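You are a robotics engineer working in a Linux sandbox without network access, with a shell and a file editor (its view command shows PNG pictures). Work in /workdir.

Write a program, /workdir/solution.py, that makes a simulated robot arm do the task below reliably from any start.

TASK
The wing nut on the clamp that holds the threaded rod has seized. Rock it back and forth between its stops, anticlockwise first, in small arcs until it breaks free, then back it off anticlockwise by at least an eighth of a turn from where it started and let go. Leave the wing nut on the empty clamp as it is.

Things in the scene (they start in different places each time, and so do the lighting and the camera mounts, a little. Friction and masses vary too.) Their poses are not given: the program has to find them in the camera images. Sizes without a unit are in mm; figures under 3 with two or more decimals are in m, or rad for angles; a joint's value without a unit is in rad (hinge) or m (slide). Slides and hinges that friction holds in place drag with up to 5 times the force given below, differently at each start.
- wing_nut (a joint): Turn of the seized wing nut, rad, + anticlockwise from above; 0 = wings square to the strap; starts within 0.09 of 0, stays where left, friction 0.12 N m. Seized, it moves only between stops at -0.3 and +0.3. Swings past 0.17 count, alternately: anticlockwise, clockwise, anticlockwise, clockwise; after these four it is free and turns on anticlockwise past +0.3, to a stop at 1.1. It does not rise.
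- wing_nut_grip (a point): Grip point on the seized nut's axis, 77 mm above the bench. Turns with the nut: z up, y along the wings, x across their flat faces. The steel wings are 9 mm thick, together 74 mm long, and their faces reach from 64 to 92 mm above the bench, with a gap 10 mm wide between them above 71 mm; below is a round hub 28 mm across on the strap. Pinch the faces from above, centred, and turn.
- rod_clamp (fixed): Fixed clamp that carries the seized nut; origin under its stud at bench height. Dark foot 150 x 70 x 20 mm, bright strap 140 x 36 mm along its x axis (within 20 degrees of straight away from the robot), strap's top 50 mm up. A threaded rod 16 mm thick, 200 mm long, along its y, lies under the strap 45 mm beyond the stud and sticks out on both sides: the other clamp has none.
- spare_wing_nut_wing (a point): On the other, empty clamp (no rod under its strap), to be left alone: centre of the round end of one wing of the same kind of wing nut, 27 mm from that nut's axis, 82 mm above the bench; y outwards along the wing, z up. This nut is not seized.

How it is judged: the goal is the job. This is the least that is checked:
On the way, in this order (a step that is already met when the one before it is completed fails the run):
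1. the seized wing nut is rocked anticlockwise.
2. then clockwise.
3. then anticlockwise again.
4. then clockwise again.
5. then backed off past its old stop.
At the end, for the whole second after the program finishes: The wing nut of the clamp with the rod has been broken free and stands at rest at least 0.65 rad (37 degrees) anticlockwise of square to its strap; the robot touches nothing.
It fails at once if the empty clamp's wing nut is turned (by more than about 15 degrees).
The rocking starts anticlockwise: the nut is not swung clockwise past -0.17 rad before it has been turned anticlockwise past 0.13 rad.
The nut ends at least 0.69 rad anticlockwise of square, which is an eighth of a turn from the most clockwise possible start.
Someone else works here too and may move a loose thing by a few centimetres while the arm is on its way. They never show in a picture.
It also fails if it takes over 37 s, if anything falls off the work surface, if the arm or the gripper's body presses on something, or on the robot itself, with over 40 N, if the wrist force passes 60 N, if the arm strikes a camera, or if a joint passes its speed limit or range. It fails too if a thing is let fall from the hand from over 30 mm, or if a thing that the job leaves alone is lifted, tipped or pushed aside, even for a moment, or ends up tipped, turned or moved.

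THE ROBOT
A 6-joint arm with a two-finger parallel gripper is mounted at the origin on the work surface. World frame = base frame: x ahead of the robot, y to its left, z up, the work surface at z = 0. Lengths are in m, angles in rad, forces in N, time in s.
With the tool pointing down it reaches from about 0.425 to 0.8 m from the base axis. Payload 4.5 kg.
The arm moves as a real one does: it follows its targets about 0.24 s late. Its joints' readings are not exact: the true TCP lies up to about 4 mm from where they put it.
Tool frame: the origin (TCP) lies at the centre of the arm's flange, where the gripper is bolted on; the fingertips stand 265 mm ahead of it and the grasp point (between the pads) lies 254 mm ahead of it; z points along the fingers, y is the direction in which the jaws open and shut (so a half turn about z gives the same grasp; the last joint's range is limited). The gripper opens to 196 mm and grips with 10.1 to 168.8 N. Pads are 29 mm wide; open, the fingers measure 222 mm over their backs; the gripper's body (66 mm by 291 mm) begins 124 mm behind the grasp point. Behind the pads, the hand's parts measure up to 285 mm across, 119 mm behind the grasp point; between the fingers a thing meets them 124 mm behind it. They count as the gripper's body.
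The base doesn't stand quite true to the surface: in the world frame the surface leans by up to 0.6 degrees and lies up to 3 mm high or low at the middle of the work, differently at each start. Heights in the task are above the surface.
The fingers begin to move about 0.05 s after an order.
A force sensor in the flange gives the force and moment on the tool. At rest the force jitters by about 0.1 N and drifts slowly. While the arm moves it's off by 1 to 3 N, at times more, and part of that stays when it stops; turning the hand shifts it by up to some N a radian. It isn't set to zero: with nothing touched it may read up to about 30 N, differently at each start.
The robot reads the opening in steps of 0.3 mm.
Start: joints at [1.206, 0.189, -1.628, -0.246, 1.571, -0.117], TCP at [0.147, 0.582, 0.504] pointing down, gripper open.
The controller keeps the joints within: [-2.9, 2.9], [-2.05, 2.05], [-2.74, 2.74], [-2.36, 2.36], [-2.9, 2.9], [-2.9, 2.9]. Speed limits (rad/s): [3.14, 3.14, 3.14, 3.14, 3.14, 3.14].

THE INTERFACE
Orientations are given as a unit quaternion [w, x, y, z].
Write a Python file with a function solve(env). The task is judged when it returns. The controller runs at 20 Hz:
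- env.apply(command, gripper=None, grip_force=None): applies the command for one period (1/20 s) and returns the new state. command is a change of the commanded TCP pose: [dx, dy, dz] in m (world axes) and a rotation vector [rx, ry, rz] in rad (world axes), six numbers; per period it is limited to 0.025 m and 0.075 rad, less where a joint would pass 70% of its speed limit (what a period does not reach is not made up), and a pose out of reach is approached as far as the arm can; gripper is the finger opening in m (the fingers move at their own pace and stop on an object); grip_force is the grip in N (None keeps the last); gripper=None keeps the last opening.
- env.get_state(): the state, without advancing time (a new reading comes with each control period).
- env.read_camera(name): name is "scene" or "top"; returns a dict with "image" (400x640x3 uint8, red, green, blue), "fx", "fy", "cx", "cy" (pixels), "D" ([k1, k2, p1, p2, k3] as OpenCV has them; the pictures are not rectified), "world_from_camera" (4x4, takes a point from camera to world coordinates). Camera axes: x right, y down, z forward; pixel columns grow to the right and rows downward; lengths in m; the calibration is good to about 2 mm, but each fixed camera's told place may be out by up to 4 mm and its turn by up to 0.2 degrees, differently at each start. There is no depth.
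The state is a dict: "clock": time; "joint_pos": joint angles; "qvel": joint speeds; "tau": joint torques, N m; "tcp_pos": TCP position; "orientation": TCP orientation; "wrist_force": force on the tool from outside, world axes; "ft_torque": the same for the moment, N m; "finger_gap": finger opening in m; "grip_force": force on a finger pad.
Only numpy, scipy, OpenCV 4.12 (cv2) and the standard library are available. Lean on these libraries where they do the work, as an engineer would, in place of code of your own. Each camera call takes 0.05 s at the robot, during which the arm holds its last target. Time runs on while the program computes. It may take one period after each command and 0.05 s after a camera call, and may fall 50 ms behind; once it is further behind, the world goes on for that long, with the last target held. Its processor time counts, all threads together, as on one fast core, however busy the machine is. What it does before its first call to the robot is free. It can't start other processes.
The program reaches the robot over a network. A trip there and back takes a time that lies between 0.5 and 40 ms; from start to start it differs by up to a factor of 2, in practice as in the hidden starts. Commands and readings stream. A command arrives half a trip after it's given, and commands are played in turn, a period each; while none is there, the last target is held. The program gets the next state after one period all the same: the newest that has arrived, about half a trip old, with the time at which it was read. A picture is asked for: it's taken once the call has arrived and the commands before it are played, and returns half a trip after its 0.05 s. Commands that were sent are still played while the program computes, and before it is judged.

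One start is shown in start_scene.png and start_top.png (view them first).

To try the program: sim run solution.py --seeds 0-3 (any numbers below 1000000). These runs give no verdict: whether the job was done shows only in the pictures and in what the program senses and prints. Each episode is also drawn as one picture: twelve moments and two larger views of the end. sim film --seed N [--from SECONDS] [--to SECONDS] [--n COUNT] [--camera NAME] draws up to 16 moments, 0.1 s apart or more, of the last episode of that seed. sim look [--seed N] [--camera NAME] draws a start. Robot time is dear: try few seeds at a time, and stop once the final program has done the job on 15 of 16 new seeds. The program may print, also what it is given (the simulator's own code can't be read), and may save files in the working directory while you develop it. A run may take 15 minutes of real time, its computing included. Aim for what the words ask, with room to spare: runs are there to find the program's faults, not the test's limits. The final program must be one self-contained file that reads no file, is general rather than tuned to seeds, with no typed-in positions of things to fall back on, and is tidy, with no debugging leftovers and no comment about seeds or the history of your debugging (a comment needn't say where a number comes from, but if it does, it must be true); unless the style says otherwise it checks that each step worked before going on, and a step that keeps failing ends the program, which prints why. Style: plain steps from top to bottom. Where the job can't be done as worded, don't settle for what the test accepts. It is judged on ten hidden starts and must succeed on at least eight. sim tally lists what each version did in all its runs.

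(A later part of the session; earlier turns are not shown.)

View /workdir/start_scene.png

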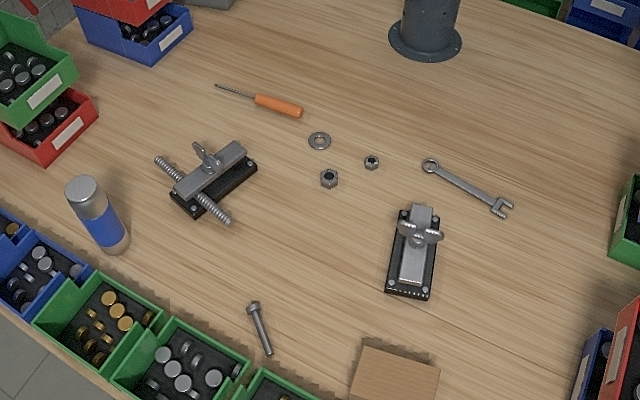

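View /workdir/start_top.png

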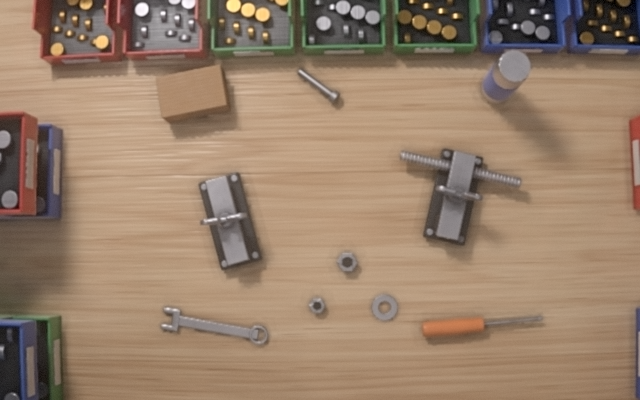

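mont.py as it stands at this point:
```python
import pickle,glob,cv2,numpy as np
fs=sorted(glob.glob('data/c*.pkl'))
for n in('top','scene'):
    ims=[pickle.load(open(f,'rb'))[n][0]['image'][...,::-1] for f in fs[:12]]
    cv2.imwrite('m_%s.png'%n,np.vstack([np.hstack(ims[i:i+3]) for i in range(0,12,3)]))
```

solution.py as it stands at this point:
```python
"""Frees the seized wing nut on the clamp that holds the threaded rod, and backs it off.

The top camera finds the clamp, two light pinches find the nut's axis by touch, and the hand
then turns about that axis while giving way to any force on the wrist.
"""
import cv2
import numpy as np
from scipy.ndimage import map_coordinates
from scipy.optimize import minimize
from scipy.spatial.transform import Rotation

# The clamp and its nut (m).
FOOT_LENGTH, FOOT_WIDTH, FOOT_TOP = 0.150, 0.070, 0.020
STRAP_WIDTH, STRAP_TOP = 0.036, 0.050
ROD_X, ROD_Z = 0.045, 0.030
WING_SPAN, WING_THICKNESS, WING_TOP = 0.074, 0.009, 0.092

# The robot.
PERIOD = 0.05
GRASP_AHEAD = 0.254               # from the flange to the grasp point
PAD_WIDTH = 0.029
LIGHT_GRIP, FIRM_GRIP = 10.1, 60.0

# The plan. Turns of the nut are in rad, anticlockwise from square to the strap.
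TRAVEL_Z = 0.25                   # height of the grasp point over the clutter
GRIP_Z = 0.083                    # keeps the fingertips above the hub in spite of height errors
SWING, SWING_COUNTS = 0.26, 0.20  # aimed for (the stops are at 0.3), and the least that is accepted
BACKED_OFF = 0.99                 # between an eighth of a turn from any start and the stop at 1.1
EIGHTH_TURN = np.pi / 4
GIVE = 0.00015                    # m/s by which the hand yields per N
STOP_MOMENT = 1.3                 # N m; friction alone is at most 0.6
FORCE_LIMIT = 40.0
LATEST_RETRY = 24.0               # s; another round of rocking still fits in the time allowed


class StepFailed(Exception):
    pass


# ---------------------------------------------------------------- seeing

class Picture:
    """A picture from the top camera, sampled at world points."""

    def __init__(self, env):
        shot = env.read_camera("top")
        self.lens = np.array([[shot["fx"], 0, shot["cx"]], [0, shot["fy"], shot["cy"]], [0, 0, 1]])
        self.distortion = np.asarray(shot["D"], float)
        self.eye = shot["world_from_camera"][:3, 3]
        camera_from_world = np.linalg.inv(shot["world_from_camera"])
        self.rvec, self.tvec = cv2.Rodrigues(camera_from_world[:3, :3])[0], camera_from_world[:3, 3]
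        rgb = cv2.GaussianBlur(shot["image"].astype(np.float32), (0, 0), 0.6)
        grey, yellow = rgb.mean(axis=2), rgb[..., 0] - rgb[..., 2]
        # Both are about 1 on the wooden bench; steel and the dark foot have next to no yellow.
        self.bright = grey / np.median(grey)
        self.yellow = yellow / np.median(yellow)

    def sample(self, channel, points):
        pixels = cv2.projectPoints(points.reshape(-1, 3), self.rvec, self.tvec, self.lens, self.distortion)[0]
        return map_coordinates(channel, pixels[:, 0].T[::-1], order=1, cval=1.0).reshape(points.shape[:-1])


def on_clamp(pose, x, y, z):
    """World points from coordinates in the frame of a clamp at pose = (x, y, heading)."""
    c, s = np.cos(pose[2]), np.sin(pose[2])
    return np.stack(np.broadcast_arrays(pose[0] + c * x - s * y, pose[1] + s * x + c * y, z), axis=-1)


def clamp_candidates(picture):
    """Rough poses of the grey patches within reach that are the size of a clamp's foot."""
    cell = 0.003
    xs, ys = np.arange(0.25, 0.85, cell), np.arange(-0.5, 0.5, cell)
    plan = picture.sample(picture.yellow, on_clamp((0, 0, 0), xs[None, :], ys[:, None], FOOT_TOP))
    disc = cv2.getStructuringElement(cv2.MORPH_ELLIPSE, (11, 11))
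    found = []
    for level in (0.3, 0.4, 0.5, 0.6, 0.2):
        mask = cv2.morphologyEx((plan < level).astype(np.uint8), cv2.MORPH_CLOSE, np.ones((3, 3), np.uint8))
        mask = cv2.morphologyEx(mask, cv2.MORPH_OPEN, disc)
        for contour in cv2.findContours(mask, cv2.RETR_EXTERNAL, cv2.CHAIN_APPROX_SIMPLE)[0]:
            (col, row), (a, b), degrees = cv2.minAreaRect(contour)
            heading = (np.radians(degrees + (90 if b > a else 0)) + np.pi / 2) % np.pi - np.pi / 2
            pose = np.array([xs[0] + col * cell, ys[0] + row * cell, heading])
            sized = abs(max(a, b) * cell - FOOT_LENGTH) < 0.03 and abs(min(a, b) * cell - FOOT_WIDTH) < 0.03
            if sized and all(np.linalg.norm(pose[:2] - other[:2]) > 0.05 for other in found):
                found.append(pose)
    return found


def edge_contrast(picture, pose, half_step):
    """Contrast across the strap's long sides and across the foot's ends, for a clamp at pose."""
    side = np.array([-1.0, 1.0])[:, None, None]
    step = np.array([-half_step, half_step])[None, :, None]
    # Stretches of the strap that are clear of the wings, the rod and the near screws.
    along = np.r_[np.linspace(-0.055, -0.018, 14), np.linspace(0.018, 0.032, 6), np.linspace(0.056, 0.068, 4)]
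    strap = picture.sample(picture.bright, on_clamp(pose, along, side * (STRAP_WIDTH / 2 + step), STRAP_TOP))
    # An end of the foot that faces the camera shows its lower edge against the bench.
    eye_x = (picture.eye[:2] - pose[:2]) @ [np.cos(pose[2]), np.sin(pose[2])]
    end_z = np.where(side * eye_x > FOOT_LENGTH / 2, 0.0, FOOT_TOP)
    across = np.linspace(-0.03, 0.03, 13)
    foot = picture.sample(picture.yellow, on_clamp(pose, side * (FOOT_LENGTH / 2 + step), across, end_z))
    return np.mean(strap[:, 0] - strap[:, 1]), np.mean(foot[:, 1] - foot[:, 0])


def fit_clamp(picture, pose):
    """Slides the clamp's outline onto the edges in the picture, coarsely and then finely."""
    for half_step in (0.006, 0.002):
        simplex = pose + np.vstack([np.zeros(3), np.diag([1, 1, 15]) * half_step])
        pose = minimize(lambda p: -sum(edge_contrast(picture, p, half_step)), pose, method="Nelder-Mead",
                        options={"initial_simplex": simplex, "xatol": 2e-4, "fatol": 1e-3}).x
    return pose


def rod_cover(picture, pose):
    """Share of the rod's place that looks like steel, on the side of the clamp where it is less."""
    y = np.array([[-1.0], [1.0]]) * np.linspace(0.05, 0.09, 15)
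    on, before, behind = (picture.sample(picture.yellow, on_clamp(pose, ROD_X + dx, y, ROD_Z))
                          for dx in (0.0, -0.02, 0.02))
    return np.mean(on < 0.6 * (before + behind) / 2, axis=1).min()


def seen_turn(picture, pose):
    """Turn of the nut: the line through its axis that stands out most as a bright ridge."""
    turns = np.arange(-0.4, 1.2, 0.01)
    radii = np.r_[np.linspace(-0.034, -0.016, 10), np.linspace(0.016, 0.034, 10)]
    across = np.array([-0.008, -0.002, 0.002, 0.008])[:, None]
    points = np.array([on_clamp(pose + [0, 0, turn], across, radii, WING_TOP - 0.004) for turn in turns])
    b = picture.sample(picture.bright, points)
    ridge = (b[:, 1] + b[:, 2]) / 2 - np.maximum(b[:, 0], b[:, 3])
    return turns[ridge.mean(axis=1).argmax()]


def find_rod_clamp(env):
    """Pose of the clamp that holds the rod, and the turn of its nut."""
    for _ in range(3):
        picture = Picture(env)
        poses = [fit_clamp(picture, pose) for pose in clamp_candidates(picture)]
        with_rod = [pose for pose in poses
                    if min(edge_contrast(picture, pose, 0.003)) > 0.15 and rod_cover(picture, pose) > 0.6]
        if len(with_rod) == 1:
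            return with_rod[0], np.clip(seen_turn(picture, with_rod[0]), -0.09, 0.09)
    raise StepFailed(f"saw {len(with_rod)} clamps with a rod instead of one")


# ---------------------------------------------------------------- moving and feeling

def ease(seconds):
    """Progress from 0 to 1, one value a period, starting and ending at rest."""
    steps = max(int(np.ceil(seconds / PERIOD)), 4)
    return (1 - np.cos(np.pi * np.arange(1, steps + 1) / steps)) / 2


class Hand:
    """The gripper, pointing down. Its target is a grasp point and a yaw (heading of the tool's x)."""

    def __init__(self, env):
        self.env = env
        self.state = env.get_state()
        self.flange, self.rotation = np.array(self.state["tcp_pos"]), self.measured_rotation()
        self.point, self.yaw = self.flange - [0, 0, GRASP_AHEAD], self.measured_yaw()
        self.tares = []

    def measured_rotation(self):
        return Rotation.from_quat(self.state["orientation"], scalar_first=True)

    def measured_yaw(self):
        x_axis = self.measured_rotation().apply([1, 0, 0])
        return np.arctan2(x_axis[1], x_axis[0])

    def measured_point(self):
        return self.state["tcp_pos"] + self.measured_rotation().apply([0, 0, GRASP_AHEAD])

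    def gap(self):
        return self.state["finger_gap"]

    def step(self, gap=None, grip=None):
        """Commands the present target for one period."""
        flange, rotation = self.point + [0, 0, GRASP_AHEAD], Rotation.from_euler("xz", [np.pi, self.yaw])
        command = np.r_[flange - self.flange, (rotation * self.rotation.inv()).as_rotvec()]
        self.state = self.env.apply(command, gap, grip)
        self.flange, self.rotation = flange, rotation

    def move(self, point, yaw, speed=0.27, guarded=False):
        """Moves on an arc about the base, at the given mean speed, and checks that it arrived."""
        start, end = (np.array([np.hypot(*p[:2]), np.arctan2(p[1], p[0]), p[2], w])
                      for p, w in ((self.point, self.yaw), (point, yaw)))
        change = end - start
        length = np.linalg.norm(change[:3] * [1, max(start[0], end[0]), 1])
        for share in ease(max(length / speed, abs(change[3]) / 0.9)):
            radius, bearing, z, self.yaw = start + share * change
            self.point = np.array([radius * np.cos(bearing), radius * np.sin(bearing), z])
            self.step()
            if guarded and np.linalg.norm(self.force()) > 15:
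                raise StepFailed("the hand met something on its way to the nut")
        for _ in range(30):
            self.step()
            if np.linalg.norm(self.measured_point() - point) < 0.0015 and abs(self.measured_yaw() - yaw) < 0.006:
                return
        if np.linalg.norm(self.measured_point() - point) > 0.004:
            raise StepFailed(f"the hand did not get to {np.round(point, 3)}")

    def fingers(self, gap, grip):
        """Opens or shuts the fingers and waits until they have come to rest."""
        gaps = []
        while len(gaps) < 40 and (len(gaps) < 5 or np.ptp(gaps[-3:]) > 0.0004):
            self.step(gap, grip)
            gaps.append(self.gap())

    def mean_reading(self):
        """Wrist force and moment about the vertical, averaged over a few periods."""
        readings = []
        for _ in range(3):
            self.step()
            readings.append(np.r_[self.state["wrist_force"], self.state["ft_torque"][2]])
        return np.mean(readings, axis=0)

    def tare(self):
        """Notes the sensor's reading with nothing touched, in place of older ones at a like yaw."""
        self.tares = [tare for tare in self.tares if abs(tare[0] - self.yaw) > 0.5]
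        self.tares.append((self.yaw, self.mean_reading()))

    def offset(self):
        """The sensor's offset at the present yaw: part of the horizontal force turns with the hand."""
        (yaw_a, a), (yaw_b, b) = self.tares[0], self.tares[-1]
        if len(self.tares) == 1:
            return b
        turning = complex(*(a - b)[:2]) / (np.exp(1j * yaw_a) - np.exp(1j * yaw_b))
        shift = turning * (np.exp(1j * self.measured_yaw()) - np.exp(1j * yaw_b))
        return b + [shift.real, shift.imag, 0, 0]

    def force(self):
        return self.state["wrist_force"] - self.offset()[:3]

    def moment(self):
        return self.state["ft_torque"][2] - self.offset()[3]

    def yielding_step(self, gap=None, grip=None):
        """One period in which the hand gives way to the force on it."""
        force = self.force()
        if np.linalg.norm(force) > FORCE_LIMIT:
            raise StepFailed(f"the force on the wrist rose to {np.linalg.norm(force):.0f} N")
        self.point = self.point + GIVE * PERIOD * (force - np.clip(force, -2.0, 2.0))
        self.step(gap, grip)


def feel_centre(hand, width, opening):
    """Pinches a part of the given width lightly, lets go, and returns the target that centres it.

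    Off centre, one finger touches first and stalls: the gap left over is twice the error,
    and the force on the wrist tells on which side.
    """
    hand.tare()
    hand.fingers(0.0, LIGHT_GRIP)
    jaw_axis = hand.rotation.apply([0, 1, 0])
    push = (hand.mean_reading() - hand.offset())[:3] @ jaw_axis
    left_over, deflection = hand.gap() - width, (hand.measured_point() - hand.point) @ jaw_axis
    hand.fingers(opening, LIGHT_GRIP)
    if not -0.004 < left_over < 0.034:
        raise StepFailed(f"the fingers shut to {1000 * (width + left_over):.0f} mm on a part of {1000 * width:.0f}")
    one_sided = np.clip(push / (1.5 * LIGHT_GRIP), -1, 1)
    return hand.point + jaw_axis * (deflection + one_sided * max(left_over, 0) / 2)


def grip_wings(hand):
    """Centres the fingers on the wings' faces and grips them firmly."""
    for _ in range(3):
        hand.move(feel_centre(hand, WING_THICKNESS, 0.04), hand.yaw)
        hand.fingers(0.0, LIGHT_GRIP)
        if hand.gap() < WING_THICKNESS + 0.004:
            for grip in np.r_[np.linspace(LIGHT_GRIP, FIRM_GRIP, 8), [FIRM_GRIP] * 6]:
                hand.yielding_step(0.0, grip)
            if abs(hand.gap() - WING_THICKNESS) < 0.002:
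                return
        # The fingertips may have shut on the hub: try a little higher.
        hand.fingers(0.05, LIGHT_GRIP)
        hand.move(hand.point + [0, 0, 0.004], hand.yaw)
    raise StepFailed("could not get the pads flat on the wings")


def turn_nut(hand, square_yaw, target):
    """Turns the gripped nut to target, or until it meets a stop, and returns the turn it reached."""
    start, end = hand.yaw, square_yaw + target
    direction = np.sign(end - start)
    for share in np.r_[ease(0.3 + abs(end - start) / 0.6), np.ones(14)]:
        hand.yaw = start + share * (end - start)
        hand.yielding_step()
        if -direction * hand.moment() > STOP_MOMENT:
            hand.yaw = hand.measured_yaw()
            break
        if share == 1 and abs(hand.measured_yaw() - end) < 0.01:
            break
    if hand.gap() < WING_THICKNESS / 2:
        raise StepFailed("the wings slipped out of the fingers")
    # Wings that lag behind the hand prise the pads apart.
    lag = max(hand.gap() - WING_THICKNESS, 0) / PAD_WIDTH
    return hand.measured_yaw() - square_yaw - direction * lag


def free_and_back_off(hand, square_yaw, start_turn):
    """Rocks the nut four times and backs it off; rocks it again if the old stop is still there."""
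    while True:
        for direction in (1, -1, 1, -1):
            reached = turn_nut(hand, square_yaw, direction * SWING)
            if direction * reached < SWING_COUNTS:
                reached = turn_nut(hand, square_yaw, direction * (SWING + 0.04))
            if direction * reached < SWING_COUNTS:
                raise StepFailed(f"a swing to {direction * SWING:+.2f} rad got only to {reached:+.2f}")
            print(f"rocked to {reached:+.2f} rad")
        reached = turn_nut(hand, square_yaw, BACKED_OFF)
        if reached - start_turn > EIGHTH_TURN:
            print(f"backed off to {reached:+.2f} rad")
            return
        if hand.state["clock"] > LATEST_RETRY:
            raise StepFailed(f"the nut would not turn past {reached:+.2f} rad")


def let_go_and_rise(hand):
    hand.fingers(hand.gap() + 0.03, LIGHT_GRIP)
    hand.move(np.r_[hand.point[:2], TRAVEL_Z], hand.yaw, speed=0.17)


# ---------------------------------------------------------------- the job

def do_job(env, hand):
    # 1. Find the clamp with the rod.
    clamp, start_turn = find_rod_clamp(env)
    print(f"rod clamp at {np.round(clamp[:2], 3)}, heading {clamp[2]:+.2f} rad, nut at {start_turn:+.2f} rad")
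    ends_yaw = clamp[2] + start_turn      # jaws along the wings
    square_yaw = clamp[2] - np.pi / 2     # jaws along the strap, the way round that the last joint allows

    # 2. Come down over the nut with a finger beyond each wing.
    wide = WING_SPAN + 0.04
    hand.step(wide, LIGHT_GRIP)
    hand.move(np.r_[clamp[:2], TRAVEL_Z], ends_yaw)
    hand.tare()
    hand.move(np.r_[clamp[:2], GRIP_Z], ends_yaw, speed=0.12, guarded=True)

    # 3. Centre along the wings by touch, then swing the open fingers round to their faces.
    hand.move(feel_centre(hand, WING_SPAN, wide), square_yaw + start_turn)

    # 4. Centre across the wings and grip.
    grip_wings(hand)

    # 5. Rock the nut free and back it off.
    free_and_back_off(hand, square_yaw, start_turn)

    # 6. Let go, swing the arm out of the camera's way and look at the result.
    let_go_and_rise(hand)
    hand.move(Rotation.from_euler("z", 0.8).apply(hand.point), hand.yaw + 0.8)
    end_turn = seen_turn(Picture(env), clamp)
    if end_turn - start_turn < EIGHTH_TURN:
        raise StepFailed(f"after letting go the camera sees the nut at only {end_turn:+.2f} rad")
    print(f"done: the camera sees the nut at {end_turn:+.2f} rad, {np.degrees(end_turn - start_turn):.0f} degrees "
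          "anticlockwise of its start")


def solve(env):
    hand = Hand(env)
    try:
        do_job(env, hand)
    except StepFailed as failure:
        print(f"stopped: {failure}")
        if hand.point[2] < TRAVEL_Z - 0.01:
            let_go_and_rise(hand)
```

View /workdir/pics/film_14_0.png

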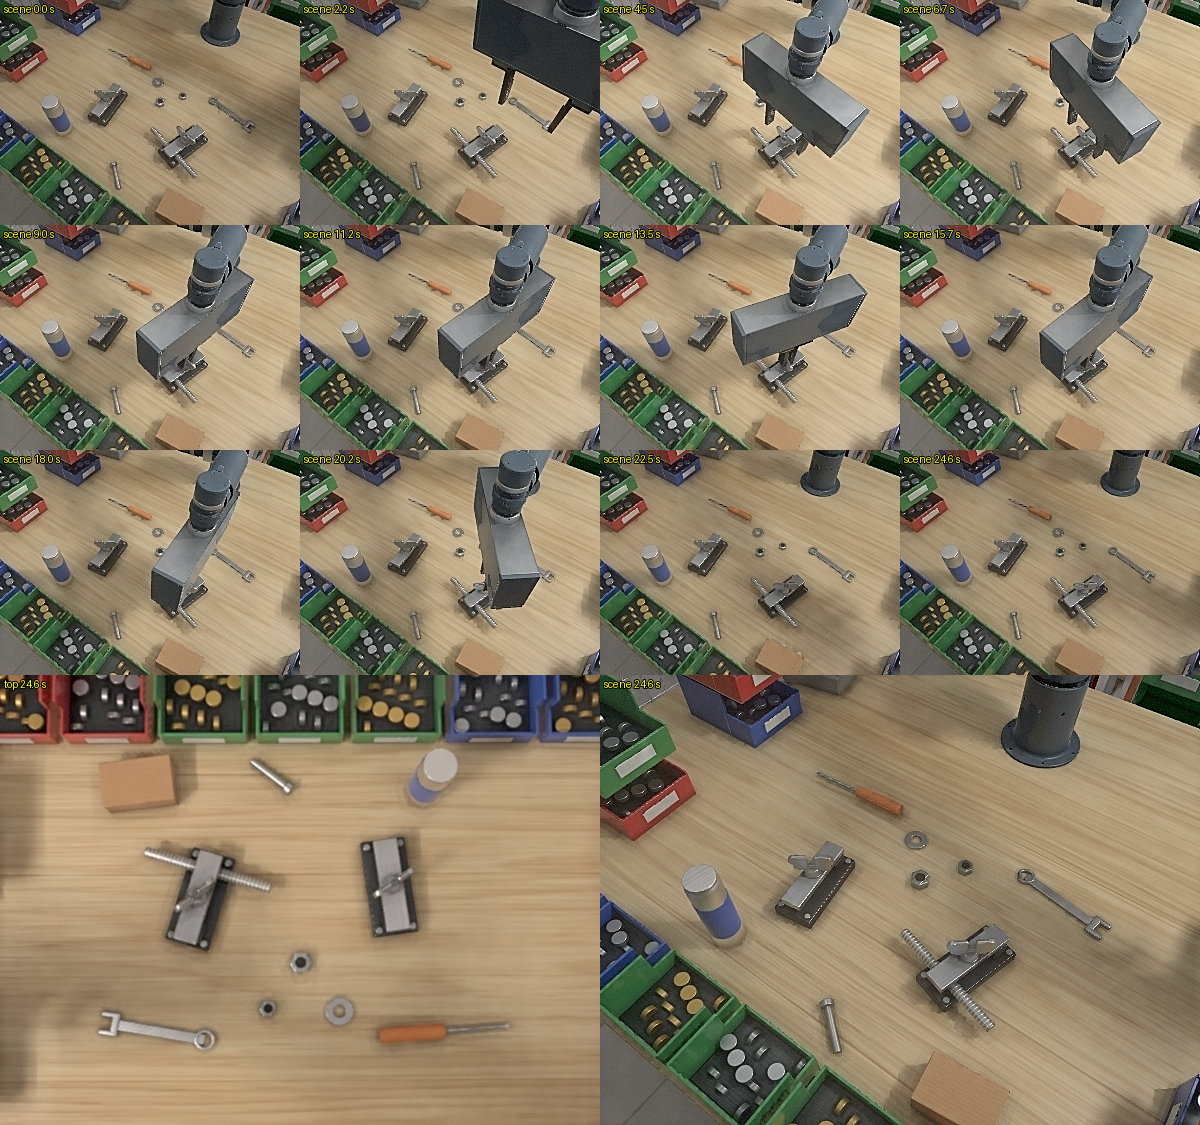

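```bash
cd /workdir; rm logs/*; sim run dev.py --seeds 1-5; cat > summ.py <<'E'
import pickle,glob,numpy as np,solution as S
for f in sorted(glob.glob('logs/*.pkl')):
    L,pics=pickle.load(open(f,'rb'))
    class E:
        def __init__(s,p): s.p=p
        def read_camera(s,n): return s.p
    A,B=S.Picture(E(pics[0])),S.Picture(E(pics[-1]))
    pose,t0=S.find_rod_clamp(E(pics[0]))
    sp=[p for p in (S.fit_clamp(A,c) for c in S.clamp_candidates(A)) if min(S.edge_contrast(A,p,.003))>.15 and S.rod_cover(A,p)<.6]
    G=[s for s in L if s['f'] is None and s['grip_force']>50]
    if not G: print(f,'no grip'); continue
    print(f[-10:],pose.round(3),'off',((G[0]['cp'][:2]-pose[:2])*1e3).round(1),'z %.1f'%(G[0]['cp'][2]*1e3),'Fmax %.1f'%max(np.linalg.norm(s['F']) for s in G),'M med %.2f max %.2f'%(np.median([abs(s['M']) for s in G]),max(abs(s['M']) for s in G)),'gap %.1f'%(1e3*max(s['finger_gap'] for s in G)),'q6 %.2f'%max(abs(s['joint_pos'][5]) for s in L),'nut %.2f %.2f'%(S.seen_turn(A,pose),S.seen_turn(B,pose)),'spare',[(round(S.seen_turn(A,p),2).item(),round(S.seen_turn(B,p),2).item()) for p in sp])
E
python3 summ.py
```

```text
seed 1: ran (26.56 s, 0.08 s of it while the program computed)
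  peaks (forces smoothed over 0.04 s; joint_speed as a share of its limit): {'wrist_N': 25.84, 'joint_speed': 0.43}
  printed:
    rod clamp at [ 0.526 -0.176], heading +0.27 rad, nut at -0.08 rad
    rocked to +0.25 rad
    rocked to -0.25 rad
    rocked to +0.25 rad
    rocked to -0.25 rad
    backed off to +0.98 rad
    stopped: after letting go the camera sees the nut at only +0.04 rad
    /workdir/logs/l220266937470.pkl
seed 2: ran (24.63 s, 0.07 s of it while the program computed)
  peaks (forces smoothed over 0.04 s; joint_speed as a share of its limit): {'wrist_N': 27.75, 'joint_speed': 0.43}
  printed:
    rod clamp at [0.53  0.157], heading -0.25 rad, nut at +0.02 rad
    rocked to +0.25 rad
    rocked to -0.25 rad
    rocked to +0.25 rad
    rocked to -0.25 rad
    backed off to +0.98 rad
    done: the camera sees the nut at +0.97 rad, 54 degrees anticlockwise of its start
    /workdir/logs/l220265733720.pkl
seed 3: ran (26.25 s, 0.07 s of it while the program computed)
  peaks (forces smoothed over 0.04 s; joint_speed as a share of its limit): {'wrist_N': 21.73, 'joint_speed': 0.43}
  printed:
    rod clamp at [ 0.509 -0.183], heading +0.05 rad, nut at -0.07 rad
    rocked to +0.25 rad
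    rocked to -0.25 rad
    rocked to +0.25 rad
    rocked to -0.25 rad
    backed off to +0.98 rad
    done: the camera sees the nut at +0.97 rad, 60 degrees anticlockwise of its start
    /workdir/logs/l220267535337.pkl
seed 4: ran (24.78 s, 0.06 s of it while the program computed)
  peaks (forces smoothed over 0.04 s; joint_speed as a share of its limit): {'wrist_N': 18.88, 'joint_speed': 0.43}
  printed:
    rod clamp at [0.594 0.178], heading -0.26 rad, nut at +0.02 rad
    rocked to +0.25 rad
    rocked to -0.25 rad
    rocked to +0.25 rad
    rocked to -0.25 rad
    backed off to +0.98 rad
    done: the camera sees the nut at +1.00 rad, 56 degrees anticlockwise of its start
    /workdir/logs/l220266544647.pkl
seed 5: ran (25.92 s, 0.05 s of it while the program computed)
  peaks (forces smoothed over 0.04 s; joint_speed as a share of its limit): {'wrist_N': 27.08, 'joint_speed': 0.43}
  printed:
    rod clamp at [ 0.504 -0.184], heading -0.13 rad, nut at +0.09 rad
    rocked to +0.25 rad
    rocked to -0.25 rad
    rocked to +0.25 rad
    rocked to -0.25 rad
    backed off to +0.98 rad
    done: the camera sees the nut at +0.96 rad, 50 degrees anticlockwise of its start
    /workdir/logs/l220291320984.pkl
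seed 1 drawn, picture: /workdir/pics/film_19_1.png
seed 2 drawn, picture: /workdir/pics/film_19_2.png
seed 3 drawn, picture: /workdir/pics/film_19_3.png
seed 4 drawn, picture: /workdir/pics/film_19_4.png
seed 5 drawn, picture: /workdir/pics/film_19_5.png
5 run
733720.pkl [ 0.53   0.157 -0.247] off [-4.2  2.1] z 83.0 Fmax 16.5 M med 0.42 max 0.45 gap 8.8 q6 2.24 nut 0.02 0.97 spare [(0.26, 0.25)]
544647.pkl [ 0.594  0.178 -0.259] off [0.5 1.1] z 83.0 Fmax 18.2 M med 0.31 max 0.35 gap 8.8 q6 2.26 nut 0.02 1.00 spare [(0.48, 0.49)]
937470.pkl [ 0.526 -0.176  0.273] off [ 6.5 -2.4] z 83.0 Fmax 13.2 M med 0.32 max 0.36 gap 8.8 q6 1.11 nut -0.08 0.04 spare [(0.42, 0.63)]
535337.pkl [ 0.509 -0.183  0.052] off [0.7 3.6] z 83.2 Fmax 19.2 M med 0.60 max 0.63 gap 8.8 q6 1.31 nut -0.07 0.97 spare [(0.11, 0.09)]
320984.pkl [ 0.504 -0.184 -0.128] off [2.  0.6] z 83.1 Fmax 10.6 M med 0.15 max 0.23 gap 8.8 q6 1.48 nut 0.09 0.96 spare [(0.28, 0.34)]
```

```bash
cd /workdir; cat > ba.py <<'E'
import pickle,glob,numpy as np,cv2,solution as S
class E:
    def __init__(s,p): s.p=p
    def read_camera(s,n): return s.p
cols=[]
for f in sorted(glob.glob('logs/*.pkl'))[-8:]:
    L,pics=pickle.load(open(f,'rb'))
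    A,B=S.Picture(E(pics[0])),S.Picture(E(pics[-1]))
    pose,t0=S.find_rod_clamp(E(pics[0]))
    sp=[p for p in (S.fit_clamp(A,c) for c in S.clamp_candidates(A)) if min(S.edge_contrast(A,p,.003))>.15 and S.rod_cover(A,p)<.6]
    g=np.arange(.06,-.06,-.0005)
    cols.append(np.vstack([np.clip(P.sample(P.bright,S.on_clamp(p,g[:,None],g[None,:],.088))*170,0,255).astype('u1') for p in (pose,sp[0]) for P in (A,B)]))
cv2.imwrite('a.png',np.hstack(cols))
E
python3 ba.py
```

View /workdir/a.png

View /workdir/pics/film_19_1.png

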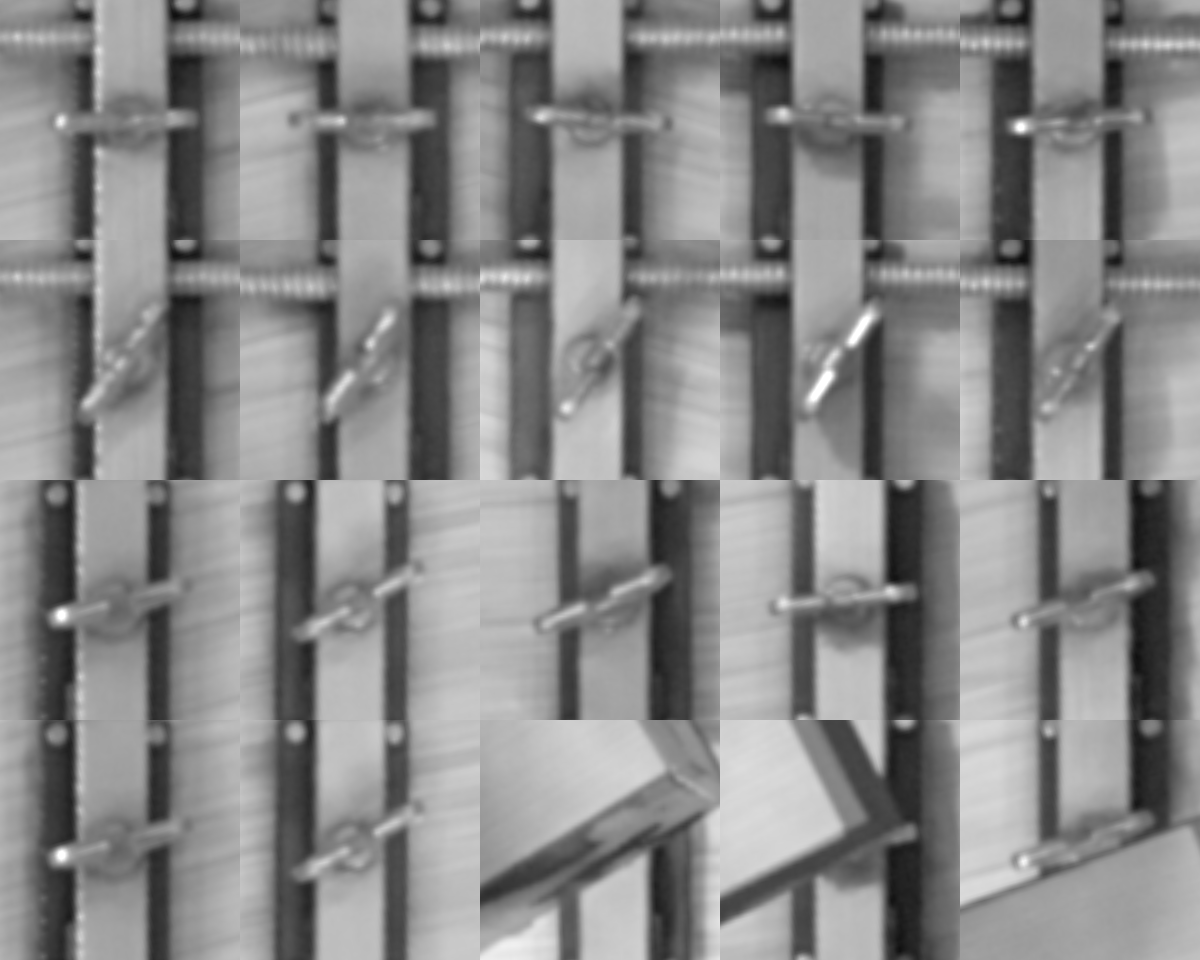

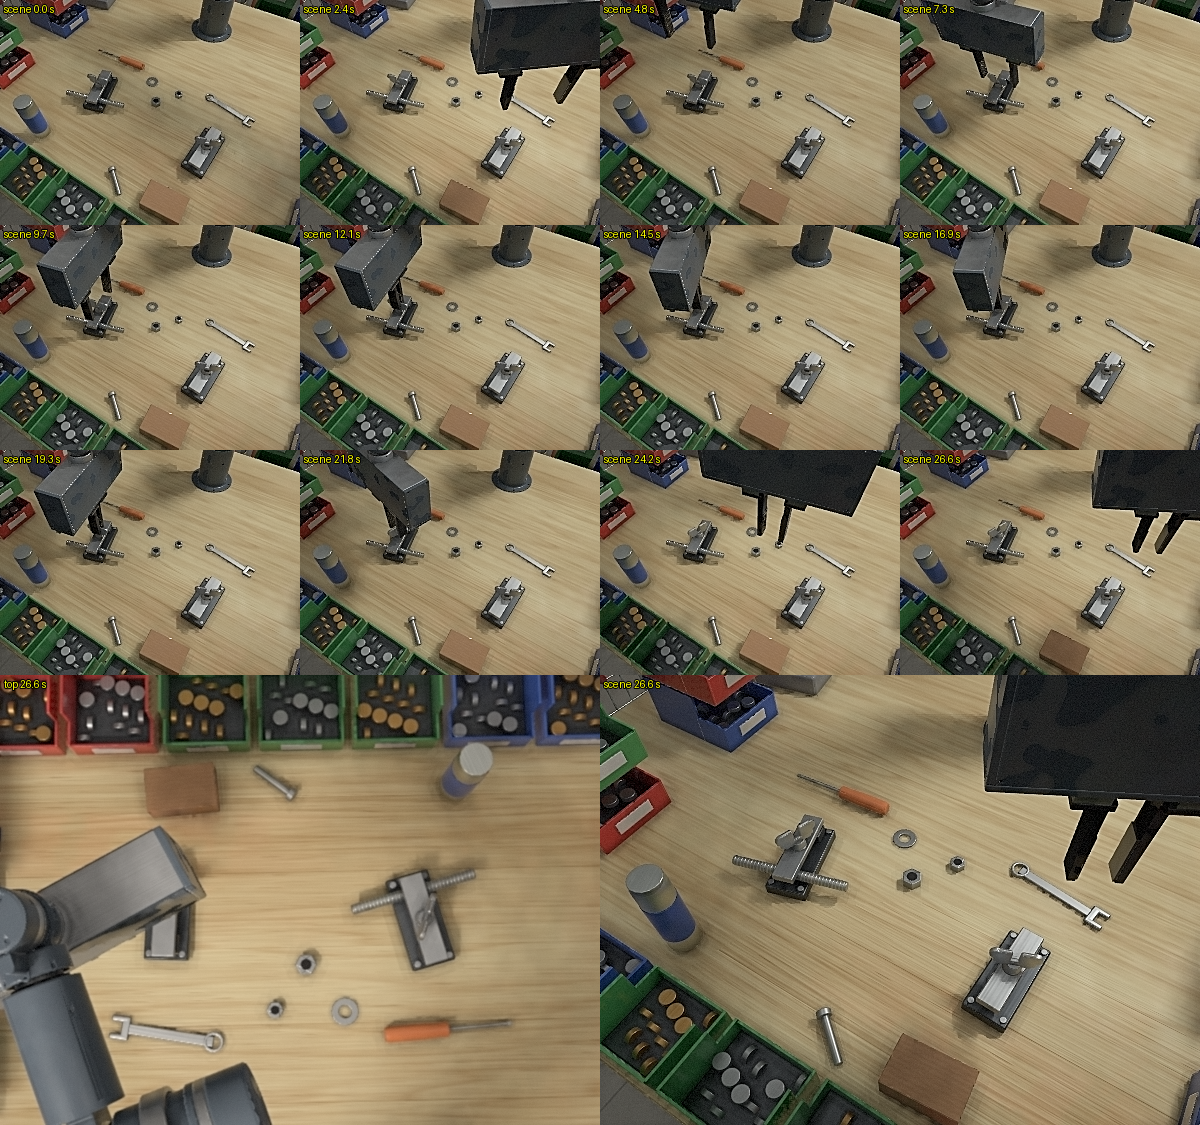

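```bash
cd /workdir; python3 - <<'E'
s=open('solution.py').read()
a=s.index('def seen_turn'); b=s.index('def find_rod_clamp')
s=s[:a]+'''def seen_turn(picture, pose):
    """Turn of the nut: the line through its axis along which the wings' edges run.

    Only changes of brightness along the strap count, which hides the strap's own long edges.
    """
    turns = np.arange(-0.3, 1.15, 0.01)
    radii = np.array([[-1.0], [1.0]]) * np.linspace(0.016, 0.034, 7)
    across = np.linspace(-0.005, 0.005, 7)[:, None, None]
    points = np.array([on_clamp(pose + [0, 0, turn], across, radii, WING_TOP - 0.004) for turn in turns])
    nudge = 0.0015 * np.array([np.cos(pose[2]), np.sin(pose[2]), 0])
    change = picture.sample(picture.bright, points + nudge) - picture.sample(picture.bright, points - nudge)
    return turns[np.abs(change.mean(axis=3)).sum(axis=(1, 2)).argmax()]


'''+s[b:]
open('new.py','w').write(s)
E
cat > tw.py <<'E'
import pickle,glob,numpy as np,solution as S,new as N,time
class E:
    def __init__(s,p): s.p=p
    def read_camera(s,n): return s.p
for f in sorted(glob.glob('data/c*.pkl')):
    A=S.Picture(E(pickle.load(open(f,'rb'))['top'][0]))
    print([(round(S.seen_turn(A,p),2).item(),round(N.seen_turn(A,p),2).item()) for p in (S.fit_clamp(A,c) for c in S.clamp_candidates(A)) if min(S.edge_contrast(A,p,.003))>.15])
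for f in sorted(glob.glob('logs/*.pkl')):
    L,pics=pickle.load(open(f,'rb')); pose,_=S.find_rod_clamp(E(pics[0])); B=S.Picture(E(pics[-1]))
    print('%.2f %.2f'%(S.seen_turn(B,pose),N.seen_turn(B,pose)))
E
python3 tw.py
```

```text
[(0.07, 0.09), (0.44, 0.45)]
[(0.11, 0.11), (-0.07, -0.07)]
[(0.02, 0.05), (0.26, 0.28)]
[(0.02, 0.06), (0.48, 0.51)]
[(0.42, 0.38), (-0.08, -0.1)]
[(0.03, 0.05), (-0.02, 0.03)]
[(0.01, 0.0), (0.0, -0.02)]
[(-0.05, -0.03), (-0.15, -0.13)]
[(0.28, 0.3), (0.09, 0.09)]
[(0.18, 0.17), (-0.01, 0.0)]
[(0.09, 0.12), (0.44, 0.43)]
[(0.02, 0.02), (0.11, 0.1)]
0.97 0.94
1.00 0.96
0.04 1.00
0.97 0.94
0.96 0.88
```

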